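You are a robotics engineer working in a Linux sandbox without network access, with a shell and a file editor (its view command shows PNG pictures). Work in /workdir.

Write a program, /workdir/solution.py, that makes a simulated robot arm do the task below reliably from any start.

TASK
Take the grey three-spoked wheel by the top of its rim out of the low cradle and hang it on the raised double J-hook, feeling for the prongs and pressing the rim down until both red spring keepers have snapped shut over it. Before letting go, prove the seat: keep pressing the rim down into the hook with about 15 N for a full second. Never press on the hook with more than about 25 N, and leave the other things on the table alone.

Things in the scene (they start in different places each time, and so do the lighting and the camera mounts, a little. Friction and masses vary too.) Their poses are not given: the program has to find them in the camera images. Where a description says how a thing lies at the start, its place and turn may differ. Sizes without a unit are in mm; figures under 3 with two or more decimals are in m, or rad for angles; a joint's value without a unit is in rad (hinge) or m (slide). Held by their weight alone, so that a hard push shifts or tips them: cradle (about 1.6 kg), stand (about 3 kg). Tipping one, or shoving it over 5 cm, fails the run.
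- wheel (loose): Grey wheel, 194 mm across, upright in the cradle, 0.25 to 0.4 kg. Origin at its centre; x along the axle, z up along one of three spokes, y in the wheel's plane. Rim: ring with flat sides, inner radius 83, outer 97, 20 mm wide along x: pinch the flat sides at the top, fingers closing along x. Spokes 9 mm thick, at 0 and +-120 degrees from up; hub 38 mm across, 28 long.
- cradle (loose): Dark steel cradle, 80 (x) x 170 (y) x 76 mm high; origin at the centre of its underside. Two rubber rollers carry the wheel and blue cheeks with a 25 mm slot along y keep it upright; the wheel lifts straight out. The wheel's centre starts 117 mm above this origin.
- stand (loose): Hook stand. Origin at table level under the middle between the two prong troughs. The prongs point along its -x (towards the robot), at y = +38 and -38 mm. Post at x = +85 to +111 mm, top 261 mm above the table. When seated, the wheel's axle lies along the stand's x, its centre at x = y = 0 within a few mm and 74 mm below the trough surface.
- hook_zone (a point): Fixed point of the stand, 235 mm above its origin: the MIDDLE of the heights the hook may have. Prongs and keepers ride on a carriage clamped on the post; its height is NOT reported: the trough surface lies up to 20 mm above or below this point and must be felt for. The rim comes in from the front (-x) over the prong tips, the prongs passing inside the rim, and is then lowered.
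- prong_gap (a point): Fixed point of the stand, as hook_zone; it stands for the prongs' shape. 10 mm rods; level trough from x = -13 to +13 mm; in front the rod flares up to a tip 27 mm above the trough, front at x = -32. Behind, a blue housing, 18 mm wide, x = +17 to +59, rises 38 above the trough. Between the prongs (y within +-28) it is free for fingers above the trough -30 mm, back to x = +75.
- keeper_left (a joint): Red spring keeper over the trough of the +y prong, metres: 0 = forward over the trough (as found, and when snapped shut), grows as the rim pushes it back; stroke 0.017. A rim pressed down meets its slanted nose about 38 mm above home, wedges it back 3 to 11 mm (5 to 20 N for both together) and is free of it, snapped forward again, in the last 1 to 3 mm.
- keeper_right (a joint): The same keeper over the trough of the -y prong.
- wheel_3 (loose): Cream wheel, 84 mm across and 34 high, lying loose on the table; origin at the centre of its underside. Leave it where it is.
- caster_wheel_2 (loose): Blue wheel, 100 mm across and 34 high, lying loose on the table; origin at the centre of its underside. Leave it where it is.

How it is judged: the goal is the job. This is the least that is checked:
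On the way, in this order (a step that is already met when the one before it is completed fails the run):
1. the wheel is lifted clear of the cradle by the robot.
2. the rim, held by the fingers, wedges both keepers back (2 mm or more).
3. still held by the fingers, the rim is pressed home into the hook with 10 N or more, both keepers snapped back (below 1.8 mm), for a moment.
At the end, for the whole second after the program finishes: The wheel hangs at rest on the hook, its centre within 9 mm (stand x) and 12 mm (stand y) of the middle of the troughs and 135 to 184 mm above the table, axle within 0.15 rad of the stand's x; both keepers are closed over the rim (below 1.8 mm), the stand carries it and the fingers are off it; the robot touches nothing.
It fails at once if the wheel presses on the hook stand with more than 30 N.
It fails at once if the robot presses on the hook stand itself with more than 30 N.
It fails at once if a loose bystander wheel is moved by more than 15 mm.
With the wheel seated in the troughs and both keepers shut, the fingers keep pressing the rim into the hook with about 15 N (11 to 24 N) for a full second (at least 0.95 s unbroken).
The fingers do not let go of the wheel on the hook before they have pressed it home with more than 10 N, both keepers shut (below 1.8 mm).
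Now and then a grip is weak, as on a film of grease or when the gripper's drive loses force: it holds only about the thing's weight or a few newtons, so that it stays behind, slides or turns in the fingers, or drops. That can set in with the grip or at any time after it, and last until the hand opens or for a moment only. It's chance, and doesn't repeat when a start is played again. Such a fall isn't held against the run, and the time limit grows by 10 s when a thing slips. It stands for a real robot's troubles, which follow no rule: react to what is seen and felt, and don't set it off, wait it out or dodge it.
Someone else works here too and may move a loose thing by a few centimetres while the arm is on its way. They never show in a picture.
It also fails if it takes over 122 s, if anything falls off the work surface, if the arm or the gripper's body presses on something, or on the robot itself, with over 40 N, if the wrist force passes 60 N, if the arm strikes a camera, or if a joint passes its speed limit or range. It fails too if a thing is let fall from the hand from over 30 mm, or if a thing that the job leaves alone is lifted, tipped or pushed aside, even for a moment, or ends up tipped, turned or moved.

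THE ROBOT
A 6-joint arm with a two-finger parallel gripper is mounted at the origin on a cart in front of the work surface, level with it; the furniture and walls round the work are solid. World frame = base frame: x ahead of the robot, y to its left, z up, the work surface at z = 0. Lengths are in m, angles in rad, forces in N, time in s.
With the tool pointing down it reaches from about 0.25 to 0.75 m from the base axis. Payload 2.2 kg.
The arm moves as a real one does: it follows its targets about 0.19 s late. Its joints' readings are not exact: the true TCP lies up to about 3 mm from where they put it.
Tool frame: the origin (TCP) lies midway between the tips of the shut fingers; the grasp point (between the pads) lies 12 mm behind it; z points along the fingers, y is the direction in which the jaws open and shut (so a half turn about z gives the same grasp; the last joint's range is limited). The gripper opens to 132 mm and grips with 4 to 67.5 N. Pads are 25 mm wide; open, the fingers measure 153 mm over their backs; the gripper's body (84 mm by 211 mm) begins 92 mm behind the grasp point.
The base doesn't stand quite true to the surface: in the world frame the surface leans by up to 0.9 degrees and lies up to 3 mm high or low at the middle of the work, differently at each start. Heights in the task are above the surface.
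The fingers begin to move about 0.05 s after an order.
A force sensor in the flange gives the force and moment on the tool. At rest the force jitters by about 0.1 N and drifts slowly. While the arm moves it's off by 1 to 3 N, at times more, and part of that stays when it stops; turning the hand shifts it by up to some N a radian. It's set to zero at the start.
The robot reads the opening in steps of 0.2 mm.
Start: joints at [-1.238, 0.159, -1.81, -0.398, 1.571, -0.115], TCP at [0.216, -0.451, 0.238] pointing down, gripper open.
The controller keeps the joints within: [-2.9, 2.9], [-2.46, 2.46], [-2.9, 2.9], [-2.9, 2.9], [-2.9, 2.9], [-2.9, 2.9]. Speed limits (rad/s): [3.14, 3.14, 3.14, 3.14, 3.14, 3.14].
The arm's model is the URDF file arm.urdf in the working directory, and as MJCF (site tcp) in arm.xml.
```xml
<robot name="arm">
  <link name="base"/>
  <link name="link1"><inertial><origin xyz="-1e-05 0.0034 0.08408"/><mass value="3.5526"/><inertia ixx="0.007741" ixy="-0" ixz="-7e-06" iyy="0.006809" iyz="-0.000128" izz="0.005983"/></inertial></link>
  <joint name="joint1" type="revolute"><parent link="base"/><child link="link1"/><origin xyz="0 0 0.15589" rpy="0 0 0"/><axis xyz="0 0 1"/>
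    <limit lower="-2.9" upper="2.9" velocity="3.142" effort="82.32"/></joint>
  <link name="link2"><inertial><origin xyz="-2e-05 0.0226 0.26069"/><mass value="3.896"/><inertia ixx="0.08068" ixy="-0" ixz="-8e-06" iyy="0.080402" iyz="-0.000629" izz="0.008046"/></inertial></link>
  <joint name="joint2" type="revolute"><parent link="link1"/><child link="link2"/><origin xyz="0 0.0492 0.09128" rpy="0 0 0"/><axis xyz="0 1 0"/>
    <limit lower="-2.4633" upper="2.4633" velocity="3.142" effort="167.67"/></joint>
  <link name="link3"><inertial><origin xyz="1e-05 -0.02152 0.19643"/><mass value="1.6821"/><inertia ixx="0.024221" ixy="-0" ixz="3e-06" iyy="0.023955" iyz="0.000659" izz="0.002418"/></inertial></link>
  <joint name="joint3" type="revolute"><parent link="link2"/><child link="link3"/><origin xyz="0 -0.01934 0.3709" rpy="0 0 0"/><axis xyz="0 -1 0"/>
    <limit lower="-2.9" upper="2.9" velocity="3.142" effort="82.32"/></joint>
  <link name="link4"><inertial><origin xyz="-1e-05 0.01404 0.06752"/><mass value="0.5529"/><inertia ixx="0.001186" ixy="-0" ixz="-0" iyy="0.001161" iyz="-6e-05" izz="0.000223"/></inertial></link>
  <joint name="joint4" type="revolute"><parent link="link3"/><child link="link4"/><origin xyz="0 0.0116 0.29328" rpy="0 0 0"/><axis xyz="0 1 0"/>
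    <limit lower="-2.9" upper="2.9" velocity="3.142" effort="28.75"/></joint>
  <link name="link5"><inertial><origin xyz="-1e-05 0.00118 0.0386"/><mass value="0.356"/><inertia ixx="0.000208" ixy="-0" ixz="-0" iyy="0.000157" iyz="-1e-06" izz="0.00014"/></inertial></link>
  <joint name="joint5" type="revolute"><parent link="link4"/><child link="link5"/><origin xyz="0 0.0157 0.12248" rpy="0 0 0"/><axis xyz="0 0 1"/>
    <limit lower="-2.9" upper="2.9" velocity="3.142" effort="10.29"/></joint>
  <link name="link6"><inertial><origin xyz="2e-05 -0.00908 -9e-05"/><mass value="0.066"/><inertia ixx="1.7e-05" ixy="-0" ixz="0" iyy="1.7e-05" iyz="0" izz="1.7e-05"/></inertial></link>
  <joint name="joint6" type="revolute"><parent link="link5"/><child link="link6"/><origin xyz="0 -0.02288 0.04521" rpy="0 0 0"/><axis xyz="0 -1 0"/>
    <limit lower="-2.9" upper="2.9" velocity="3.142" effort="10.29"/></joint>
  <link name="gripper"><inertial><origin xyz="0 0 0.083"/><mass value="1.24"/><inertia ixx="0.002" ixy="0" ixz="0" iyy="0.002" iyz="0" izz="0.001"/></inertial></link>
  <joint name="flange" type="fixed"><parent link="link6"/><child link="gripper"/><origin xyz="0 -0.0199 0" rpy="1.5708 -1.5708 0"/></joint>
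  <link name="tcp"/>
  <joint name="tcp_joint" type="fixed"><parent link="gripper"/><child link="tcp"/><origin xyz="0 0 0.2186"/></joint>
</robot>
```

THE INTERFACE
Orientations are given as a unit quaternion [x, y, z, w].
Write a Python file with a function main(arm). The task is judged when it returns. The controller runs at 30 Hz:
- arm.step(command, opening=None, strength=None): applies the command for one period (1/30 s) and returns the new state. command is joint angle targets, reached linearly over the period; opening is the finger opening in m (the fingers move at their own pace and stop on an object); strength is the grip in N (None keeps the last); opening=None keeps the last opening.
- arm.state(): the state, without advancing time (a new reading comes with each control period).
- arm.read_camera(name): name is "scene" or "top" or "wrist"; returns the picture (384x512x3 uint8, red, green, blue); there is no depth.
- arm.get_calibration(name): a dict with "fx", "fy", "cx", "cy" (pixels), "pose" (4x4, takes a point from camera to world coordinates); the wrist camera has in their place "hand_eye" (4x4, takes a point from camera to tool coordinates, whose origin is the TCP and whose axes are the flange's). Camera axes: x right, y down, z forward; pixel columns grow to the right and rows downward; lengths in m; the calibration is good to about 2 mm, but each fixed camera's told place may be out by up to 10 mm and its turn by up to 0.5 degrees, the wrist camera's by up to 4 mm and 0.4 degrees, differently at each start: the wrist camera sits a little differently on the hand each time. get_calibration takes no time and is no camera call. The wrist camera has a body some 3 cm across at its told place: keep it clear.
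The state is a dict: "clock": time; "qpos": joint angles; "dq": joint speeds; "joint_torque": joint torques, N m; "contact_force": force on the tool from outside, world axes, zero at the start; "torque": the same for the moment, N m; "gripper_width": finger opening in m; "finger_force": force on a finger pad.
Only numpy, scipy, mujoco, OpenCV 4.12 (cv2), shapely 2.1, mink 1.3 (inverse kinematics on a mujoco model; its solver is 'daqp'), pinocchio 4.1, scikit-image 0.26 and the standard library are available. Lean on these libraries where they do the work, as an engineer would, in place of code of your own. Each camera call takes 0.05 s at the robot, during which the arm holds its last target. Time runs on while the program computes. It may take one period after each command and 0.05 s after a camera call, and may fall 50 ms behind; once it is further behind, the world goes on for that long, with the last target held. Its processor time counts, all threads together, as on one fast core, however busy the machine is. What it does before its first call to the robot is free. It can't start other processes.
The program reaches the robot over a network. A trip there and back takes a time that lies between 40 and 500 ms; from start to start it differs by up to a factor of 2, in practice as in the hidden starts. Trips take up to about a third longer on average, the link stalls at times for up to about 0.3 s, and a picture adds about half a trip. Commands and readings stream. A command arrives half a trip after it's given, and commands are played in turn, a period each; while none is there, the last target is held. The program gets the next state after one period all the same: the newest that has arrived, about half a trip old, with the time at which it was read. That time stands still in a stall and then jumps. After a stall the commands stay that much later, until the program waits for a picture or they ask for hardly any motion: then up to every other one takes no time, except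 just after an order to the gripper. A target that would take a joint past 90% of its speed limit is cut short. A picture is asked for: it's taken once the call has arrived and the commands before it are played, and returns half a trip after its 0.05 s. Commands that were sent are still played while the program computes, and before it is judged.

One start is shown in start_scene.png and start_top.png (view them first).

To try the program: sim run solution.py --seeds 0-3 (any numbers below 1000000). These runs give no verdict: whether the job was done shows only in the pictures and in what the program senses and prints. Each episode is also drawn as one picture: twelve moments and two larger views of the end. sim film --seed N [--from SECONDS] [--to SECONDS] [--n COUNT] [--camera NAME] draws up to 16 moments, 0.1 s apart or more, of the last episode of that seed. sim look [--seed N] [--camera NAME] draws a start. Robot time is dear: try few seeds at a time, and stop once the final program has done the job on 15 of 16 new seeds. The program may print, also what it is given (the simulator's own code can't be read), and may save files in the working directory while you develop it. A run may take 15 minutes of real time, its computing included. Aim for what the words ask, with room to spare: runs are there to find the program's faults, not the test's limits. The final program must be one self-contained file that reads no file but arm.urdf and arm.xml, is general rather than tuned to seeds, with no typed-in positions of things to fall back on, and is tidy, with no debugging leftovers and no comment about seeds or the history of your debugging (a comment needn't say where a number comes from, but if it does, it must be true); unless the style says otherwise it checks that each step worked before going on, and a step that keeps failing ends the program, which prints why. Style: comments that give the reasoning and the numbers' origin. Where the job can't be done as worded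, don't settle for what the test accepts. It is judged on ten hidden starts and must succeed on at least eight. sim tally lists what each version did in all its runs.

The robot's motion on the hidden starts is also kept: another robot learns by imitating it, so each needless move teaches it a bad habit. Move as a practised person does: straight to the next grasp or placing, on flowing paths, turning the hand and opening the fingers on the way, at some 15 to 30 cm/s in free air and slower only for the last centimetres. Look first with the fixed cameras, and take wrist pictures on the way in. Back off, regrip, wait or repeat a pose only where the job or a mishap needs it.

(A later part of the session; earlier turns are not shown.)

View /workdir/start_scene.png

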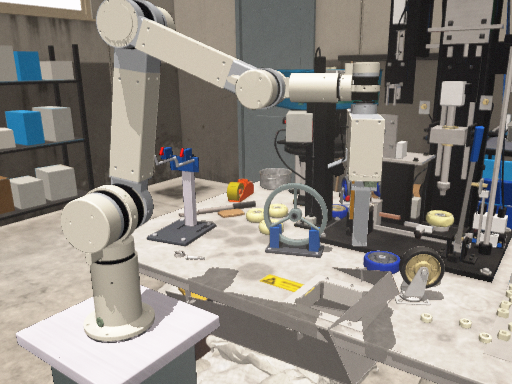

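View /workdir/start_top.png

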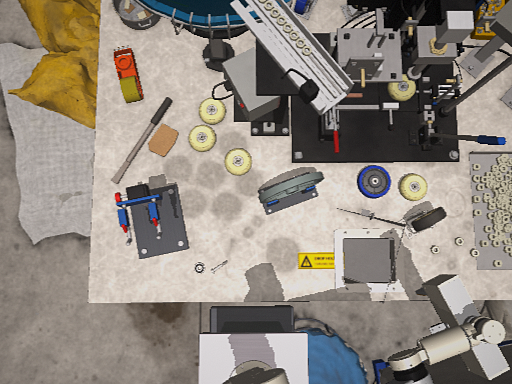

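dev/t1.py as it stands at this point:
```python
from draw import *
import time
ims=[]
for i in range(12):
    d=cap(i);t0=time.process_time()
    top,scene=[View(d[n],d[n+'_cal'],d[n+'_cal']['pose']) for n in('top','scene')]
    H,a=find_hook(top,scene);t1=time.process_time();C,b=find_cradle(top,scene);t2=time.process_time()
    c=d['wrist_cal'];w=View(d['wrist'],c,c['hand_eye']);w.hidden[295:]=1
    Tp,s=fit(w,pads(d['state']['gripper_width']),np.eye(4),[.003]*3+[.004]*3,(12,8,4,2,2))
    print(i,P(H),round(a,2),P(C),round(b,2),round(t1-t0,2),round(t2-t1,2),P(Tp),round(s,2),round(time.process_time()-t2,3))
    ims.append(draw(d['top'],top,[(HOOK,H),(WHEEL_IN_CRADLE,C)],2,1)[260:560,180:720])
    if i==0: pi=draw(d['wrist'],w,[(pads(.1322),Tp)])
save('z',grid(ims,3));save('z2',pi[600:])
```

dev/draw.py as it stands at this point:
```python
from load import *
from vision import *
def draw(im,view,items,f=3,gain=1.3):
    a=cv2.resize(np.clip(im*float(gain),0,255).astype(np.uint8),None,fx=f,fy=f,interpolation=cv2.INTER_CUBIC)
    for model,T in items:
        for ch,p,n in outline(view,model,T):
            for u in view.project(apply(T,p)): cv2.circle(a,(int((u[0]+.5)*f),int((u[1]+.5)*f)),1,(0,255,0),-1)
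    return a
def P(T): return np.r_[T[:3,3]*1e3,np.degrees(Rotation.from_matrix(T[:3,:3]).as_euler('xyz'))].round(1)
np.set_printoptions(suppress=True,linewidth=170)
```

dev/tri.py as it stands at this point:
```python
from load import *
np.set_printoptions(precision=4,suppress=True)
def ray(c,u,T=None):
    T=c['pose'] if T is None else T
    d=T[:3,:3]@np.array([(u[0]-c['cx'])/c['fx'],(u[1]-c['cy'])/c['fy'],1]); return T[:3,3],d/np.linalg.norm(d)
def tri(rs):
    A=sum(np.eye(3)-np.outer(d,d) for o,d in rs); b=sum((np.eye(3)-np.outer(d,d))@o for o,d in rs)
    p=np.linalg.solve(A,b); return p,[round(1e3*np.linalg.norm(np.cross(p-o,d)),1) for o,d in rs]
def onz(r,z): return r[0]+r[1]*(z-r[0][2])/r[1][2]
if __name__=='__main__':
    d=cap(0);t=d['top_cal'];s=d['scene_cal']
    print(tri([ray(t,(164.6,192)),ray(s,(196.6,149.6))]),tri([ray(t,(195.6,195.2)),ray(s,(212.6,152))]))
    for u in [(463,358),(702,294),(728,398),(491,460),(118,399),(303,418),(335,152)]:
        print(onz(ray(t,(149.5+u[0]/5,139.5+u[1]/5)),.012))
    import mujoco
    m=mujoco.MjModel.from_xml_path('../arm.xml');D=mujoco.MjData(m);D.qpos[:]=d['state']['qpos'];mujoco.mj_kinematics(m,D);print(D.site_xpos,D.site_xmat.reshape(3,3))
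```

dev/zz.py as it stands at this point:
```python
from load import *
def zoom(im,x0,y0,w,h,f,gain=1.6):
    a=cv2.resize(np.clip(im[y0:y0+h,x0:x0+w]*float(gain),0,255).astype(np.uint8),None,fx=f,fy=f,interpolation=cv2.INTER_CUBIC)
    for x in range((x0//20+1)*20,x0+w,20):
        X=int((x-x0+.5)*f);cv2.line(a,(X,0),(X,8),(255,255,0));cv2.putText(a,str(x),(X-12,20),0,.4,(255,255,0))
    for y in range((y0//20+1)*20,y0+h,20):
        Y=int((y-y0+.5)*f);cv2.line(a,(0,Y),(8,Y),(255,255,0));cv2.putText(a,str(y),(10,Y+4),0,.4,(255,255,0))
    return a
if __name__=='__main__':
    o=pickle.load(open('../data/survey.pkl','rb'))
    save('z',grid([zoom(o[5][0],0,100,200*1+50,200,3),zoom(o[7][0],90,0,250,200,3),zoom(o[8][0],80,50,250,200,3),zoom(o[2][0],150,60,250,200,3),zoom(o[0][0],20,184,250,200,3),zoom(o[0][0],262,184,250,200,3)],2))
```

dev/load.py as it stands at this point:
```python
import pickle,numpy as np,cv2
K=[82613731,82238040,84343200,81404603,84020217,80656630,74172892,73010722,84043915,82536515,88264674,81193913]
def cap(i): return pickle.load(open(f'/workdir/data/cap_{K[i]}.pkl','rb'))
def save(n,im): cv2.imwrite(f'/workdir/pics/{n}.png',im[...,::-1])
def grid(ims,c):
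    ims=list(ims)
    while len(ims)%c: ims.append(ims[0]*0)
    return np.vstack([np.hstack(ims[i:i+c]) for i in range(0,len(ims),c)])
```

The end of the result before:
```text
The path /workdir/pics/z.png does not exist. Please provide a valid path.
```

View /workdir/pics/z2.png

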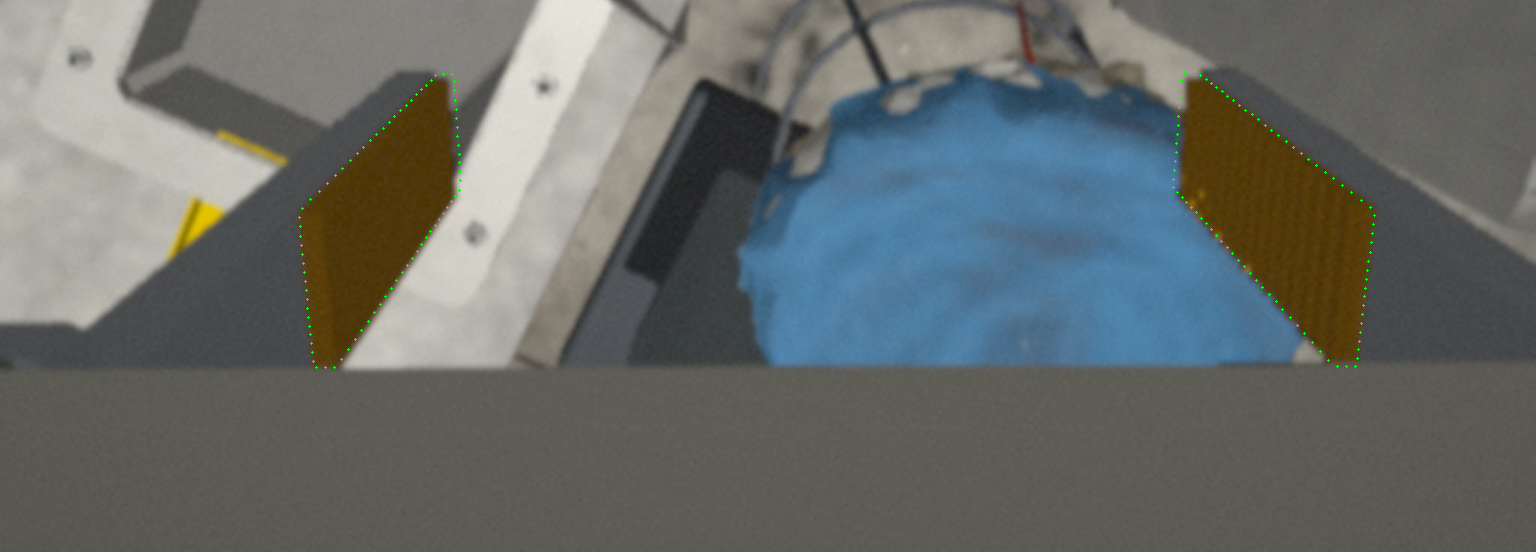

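```bash
cd /workdir/dev; sed -i 's/^def grid(ims/def tile(ims/' load.py; sed -i 's/grid(ims/tile(ims/' t1.py; sed -i 's/grid(\[/tile([/' zz.py; OMP_NUM_THREADS=1 python3 t1.py >/dev/null
cat > t2.py <<'E'
from draw import *
from scipy.optimize import minimize
o=pickle.load(open('../data/survey.pkl','rb'))
V=[]
for i in range(0,12,2):
    d=cap(i);c=d['wrist_cal'];w=View(d['wrist'],c,c['hand_eye']);w.hidden[295:]=1;V.append((w,.1322))
for i,op in((1,.07),(2,.07),(4,.07),(5,.02),(7,.13)):
    c=o[i][2];w=View(o[i][0],c,c['hand_eye']);w.hidden[295:]=1;V.append((w,op))
def pd(width,p):
    h=width*500+p[0]
    return [(box((-p[1],p[1]),(s*h,s*(h+p[2])),(p[3],0)),'orange') for s in(-1,1)]
def run(p,pr=False):
    S=[]
    for w,op in V:
        T,s=fit(w,pd(op,p),np.eye(4),[.003]*3+[.004]*3,(12,8,4,2,2));S.append(s)
        if pr:print(op,P(T),round(s,2))
    return np.mean(S)
run([0,11,3,-62],1)
for p in itertools.product((0,.5,1),(10,10.5,11),(2,3),(-59,-60.5,-62)): print(p,round(run(p),3),end='; ')
E
OMP_NUM_THREADS=1 python3 t2.py
```

View /workdir/pics/z.png

```text
0.1322 [-3.1  0.8  1.4  0.  -0.  -0. ] 0.72
0.1322 [-3.8 -0.1  2.   0.1  0.  -0.1] 0.78
0.1322 [-0.  -0.3  5.2  0.  -0.  -0.1] 0.75
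0.1322 [-1.3  0.8 -0.7  0.  -0.   0. ] 0.74
0.1322 [-2.  -1.8  0.9  0.  -0.   0.1] 0.76
0.1322 [-3.1 -2.9  4.3  0.  -0.   0. ] 0.73
0.07 [-3.5  0.9  1.   0.  -0.   0. ] 0.84
0.07 [-3.5  0.9  0.4  0.  -0.   0. ] 0.73
0.07 [-3.5  0.9  1.   0.  -0.   0. ] 0.87
0.02 [-4.1  0.9  0.6  0.   0.   0. ] 0.88
0.13 [-3.2  0.8  1.6  0.  -0.  -0. ] 0.73
(0, 10, 2, -59) 0.685; (0, 10, 2, -60.5) 0.704; (0, 10, 2, -62) 0.673; (0, 10, 3, -59) 0.746; (0, 10, 3, -60.5) 0.685; (0, 10, 3, -62) 0.587; (0, 10.5, 2, -59) 0.711; (0, 10.5, 2, -60.5) 0.73; (0, 10.5, 2, -62) 0.683; (0, 10.5, 3, -59) 0.861; (0, 10.5, 3, -60.5) 0.784; (0, 10.5, 3, -62) 0.67; (0, 11, 2, -59) 0.791; (0, 11, 2, -60.5) 0.821; (0, 11, 2, -62) 0.764; (0, 11, 3, -59) 0.968; (0, 11, 3, -60.5) 0.877; (0, 11, 3, -62) 0.775; (0.5, 10, 2, -59) 0.654; (0.5, 10, 2, -60.5) 0.723; (0.5, 10, 2, -62) 0.702; (0.5, 10, 3, -59) 0.752; (0.5, 10, 3, -60.5) 0.702; (0.5, 10, 3, -62) 0.598; (0.5, 10.5, 2, -59) 0.649; (0.5, 10.5, 2, -60.5) 0.729; (0.5, 10.5, 2, -62) 0.71; (0.5, 10.5, 3, -59) 0.823; (0.5, 10.5, 3, -60.5) 0.772; (0.5, 10.5, 3, -62) 0.651; (0.5, 11, 2, -59) 0.707; (0.5, 11, 2, -60.5) 0.784; (0.5, 11, 2, -62) 0.757; (0.5, 11, 3, -59) 0.973; (0.5, 11, 3, -60.5) 0.92; (0.5, 11, 3, -62) 0.781; (1, 10, 2, -59) 0.6; (1, 10, 2, -60.5) 0.689; (1, 10, 2, -62) 0.701; (1, 10, 3, -59) 0.72; (1, 10, 3, -60.5) 0.71; (1, 10, 3, -62) 0.594; (1, 10.5, 2, -59) 0.595; (1, 10.5, 2, -60.5) 0.695; (1, 10.5, 2, -62) 0.711; (1, 10.5, 3, -59) 0.758; (1, 10.5, 3, -60.5) 0.751; (1, 10.5, 3, -62) 0.643; (1, 11, 2, -59) 0.635; (1, 11, 2, -60.5) 0.732; (1, 11, 2, -62) 0.744; (1, 11, 3, -59) 0.919; (1, 11, 3, -60.5) 0.91; (1, 11, 3, -62) 0.777;
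```

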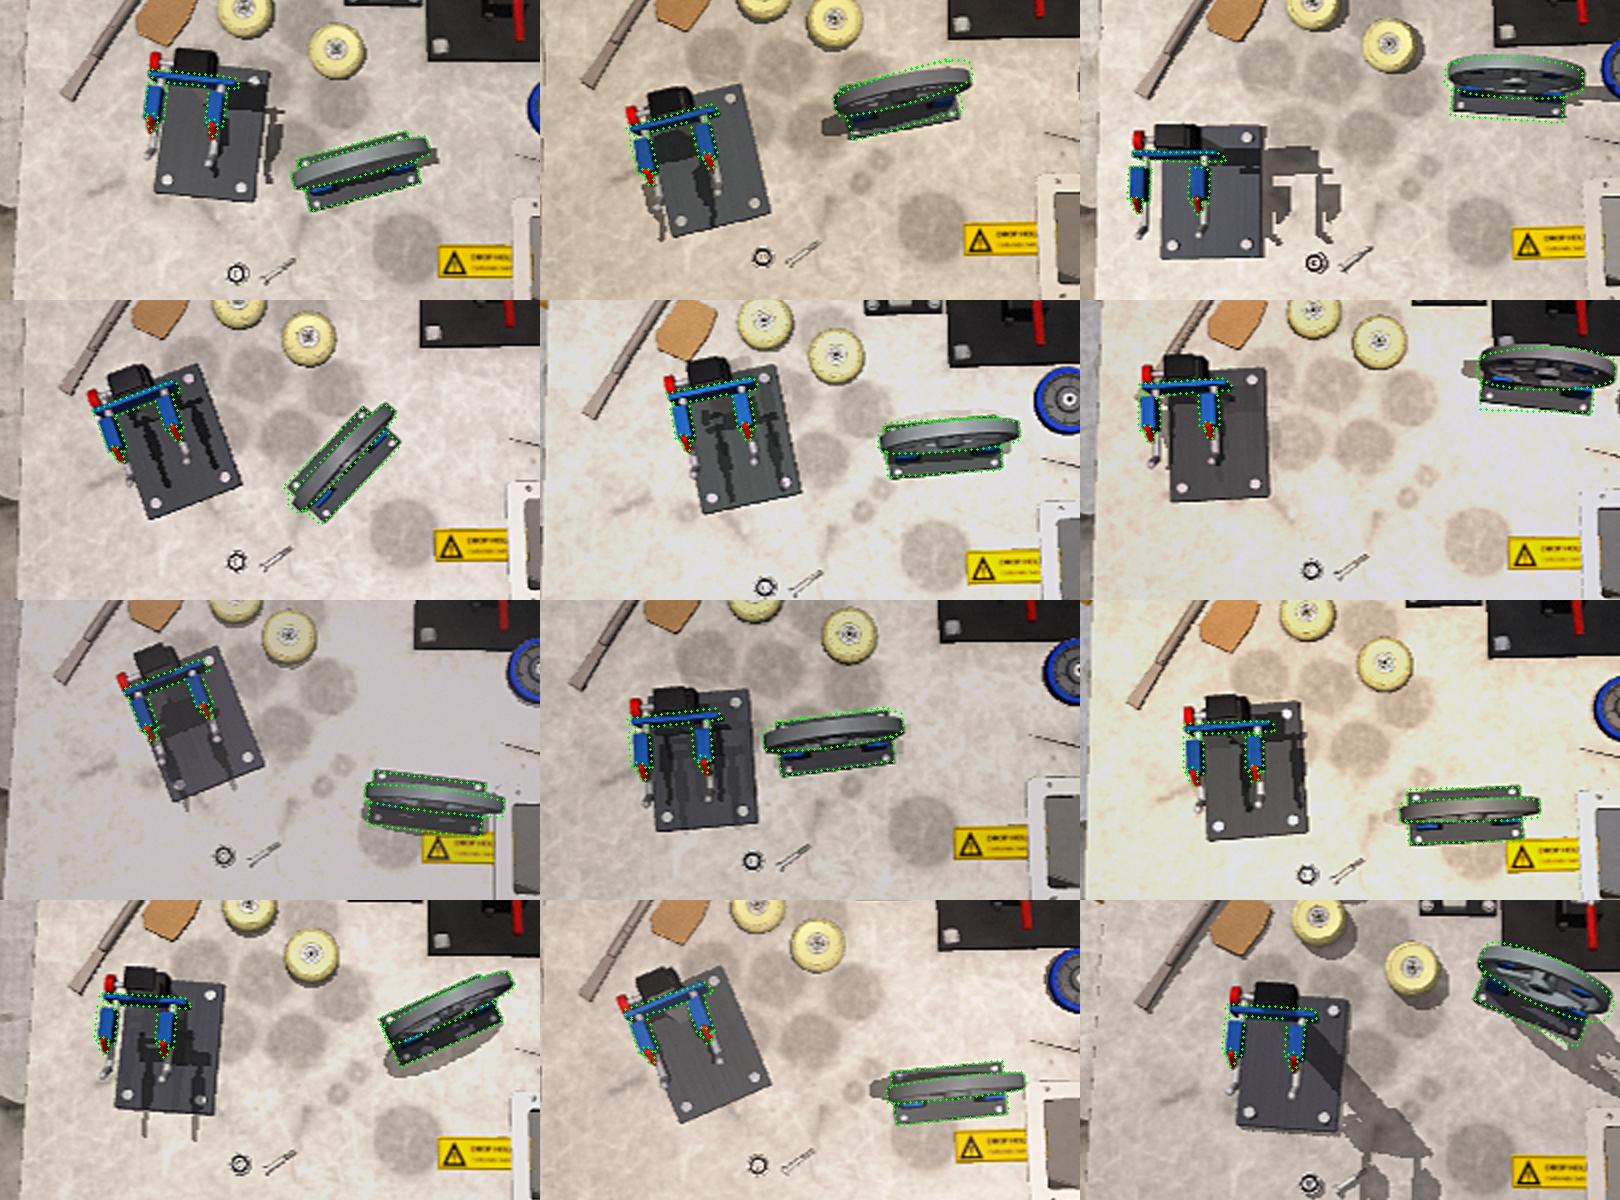

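```bash
cd /workdir/dev; cat > t3.py <<'E'
from draw import *
exec(open('t2.py').read().split('def pd')[0].split('\n',1)[1])
def pd(width,p):
    h=width*500+p[0]
    return [(box((-p[1],p[1]),(s*h,s*(h+p[2])),(p[3],p[4])),'orange') for s in(-1,1)]
def run(p,pr=False):
    S=[]
    for w,op in V:
        T,s=fit(w,pd(op,p),np.eye(4),[.003]*3+[.004]*3,(12,8,4,2,1));S.append(s)
        if pr:print(op,P(T),round(s,2))
    return np.mean(S)
R=sorted([(round(run(p),3),p) for p in itertools.product((0,.3),(11,11.3),(3,3.5),(-58,-59,-60),(0,-1,-2))],reverse=True)
print(R[:12]);run(R[0][1],1);run((0,11,3,-59,0),1)
t=cap(0)['top_cal'];s=cap(0)['scene_cal']
from tri import tri,ray
print(tri([ray(t,(336,111)),ray(s,(326,160))]),tri([ray(t,(261,115)),ray(s,(298,139))]),tri([ray(t,(349,149)),ray(s,(347,194))]))
E
OMP_NUM_THREADS=1 python3 t3.py
cat > t4.py <<'E'
from draw import *
o=pickle.load(open('../data/survey.pkl','rb'))
def pd(width):
    h=width*500
    return [(box((-11,11),(s*h,s*(h+3)),(-59,0)),'orange') for s in(-1,1)]
c=o[1][2];w=View(o[1][0],c,c['hand_eye']);w.hidden[295:]=1
T,s=fit(w,pd(.07),np.eye(4),[.003]*3+[.004]*3,(12,8,4,2,2));HE=np.linalg.inv(T)@c['hand_eye']
ims=[]
for i,op in enumerate([.132,.07,.07,.07,.07,.02,.02,.13,.13,.13,.13]):
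    if i==0 or i>8: continue
    v=View(o[i][0],c,o[i][1]@HE);h=op*500
    v.hide(apply(o[i][1],box((-42,42),(-106,106),(-150,-104))))
    for s in(-1,1): v.hide(apply(o[i][1],np.vstack([box((-13,13),(s*h,s*(h+11)),(0,)),box((-13,13),(s*h,s*(h+26)),(-104,))])))
    if i<5:
        st=(.004,.004,1,.07);p,sc=search(lambda p:v.score(CRADLE_CUES,p),around((.52,0,0,.15),(.07,.07,0,.35),st),st)
        T,s=fit(v,WHEEL_IN_CRADLE,frame(*p),[.005,.005,.004,.008,.015,.05]);m=WHEEL_IN_CRADLE;print(i,p,round(sc,2),P(T),apply(T,[0,0,.207]).round(4),round(s,2))
    else:
        st=(.004,.004,.01,.07);p,sc=search(lambda p:v.score(HOOK_CUES,p),around((.52,.2,.235,0),(.06,.06,.02,.28),st),st)
        T,s=fit(v,HOOK,frame(*p),[.005,.005,.015,.008,.008,.05],(8,6,4,3,2,2));m=HOOK;print(i,p,round(sc,2),P(T),round(s,2))
    im=o[i][0].copy();im[v.hidden>0,0]+=40
    ims.append(draw(im,v,[(m,T)],2)[:680,50:850])
save('z',tile(ims,2))
E
OMP_NUM_THREADS=1 python3 t4.py
```

View /workdir/pics/z.png

```text
[(np.float64(0.951), (0, 11, 3, -59, -1)), (np.float64(0.948), (0, 11, 3, -60, -2)), (np.float64(0.945), (0, 11, 3, -58, 0)), (np.float64(0.942), (0.3, 11, 3, -60, -1)), (np.float64(0.941), (0.3, 11, 3, -59, 0)), (np.float64(0.934), (0, 11, 3, -60, -1)), (np.float64(0.931), (0.3, 11.3, 3, -60, -1)), (np.float64(0.926), (0.3, 11, 3, -60, -2)), (np.float64(0.925), (0.3, 11.3, 3, -59, 0)), (np.float64(0.925), (0.3, 11.3, 3, -60, -2)), (np.float64(0.924), (0.3, 11, 3, -58, 0)), (np.float64(0.924), (0.3, 11, 3, -59, -1))]
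0.1322 [-3.1  0.8 -1.5  0.1  0.  -0. ] 0.92
0.1322 [-3.8  0.3 -0.  -0.   0.   0.1] 0.94
0.1322 [ 0.  -0.3  2.3  0.  -0.  -0.1] 0.98
0.1322 [-1.2  0.8 -3.4  0.  -0.  -0. ] 0.98
0.1322 [-2.  -1.6 -1.5 -0.  -0.   0.1] 0.96
0.1322 [-3.1 -2.9  1.5  0.  -0.  -0. ] 0.98
0.07 [-3.4  0.9 -0.8  0.1  0.   0. ] 0.97
0.07 [-3.4  0.9 -0.8  0.1  0.   0. ] 0.97
0.07 [-3.4  0.9 -0.8  0.1  0.   0. ] 1.0
0.02 [-3.9  1.   0.6  0.   0.   0. ] 0.79
0.13 [-3.2  0.8 -1.3  0.1  0.  -0.1] 0.97
0.1322 [-3.1  0.8 -1.6  0.1  0.  -0. ] 0.9
0.1322 [-3.8  0.3 -0.2 -0.   0.   0.1] 0.94
0.1322 [ 0.  -0.3  2.2  0.  -0.  -0.1] 0.99
0.1322 [-1.3  0.6 -3.1  0.  -0.  -0.1] 0.77
0.1322 [-2.  -1.6 -1.6 -0.  -0.   0.1] 0.94
0.1322 [-3.1 -2.9  1.4  0.  -0.  -0. ] 0.99
0.07 [-3.4  0.9 -0.9  0.  -0.   0. ] 0.96
0.07 [-3.5  0.9 -0.9  0.  -0.   0. ] 0.91
0.07 [-3.4  0.9 -0.9  0.  -0.   0. ] 0.97
0.02 [-4.   1.   0.3 -0.   0.  -0. ] 0.76
0.13 [-3.2  0.9 -1.4  0.  -0.  -0. ] 0.92
(array([ 0.7259, -0.1641,  0.259 ]), [np.float64(24.7), np.float64(24.7)]) (array([ 0.7268, -0.0118,  0.3069]), [np.float64(20.5), np.float64(20.5)]) (array([ 0.6643, -0.236 ,  0.1629]), [np.float64(2.4), np.float64(2.4)])
1 [ 0.496      -0.01866667  0.          0.26666667] 0.72 [494.2 -17.9  -0.2   0.2  -0.3  14.7] [ 0.4934 -0.0188  0.2068] 0.9
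2 [ 0.50266667 -0.04266667  0.          0.29      ] 0.57 [501.2 -46.3  -0.8   0.   -0.2  14.7] [ 0.5005 -0.0465  0.2062] 0.59
3 [ 0.51066667 -0.06533333  0.          0.24333333] 0.59 [508.  -68.    0.9   0.    0.2  16.4] [ 0.5088 -0.0678  0.2079] 0.46
4 [ 0.49466667 -0.01733333  0.          0.22      ] 0.74 [494.4 -18.1  -0.3   0.3  -0.4  14.6] [ 0.4931 -0.0194  0.2067] 0.92
5 [ 0.52        0.20266667  0.215      -0.11666667] 0.52 [517.6 204.9 232.2   0.1  -0.3  -7.3] 0.56
6 [ 0.52133333  0.21066667  0.215      -0.28      ] 0.55 [511.4 204.9 241.    0.1  -0.2  -8.1] 0.55
7 [ 0.508  0.204  0.235 -0.07 ] 0.97 [508.6 202.9 251.5   0.1   0.1  -6.2] 0.59
8 [ 0.50933333  0.204       0.245      -0.14      ] 0.74 [508.8 202.6 255.9   0.2   0.2  -6.5] 0.65
```

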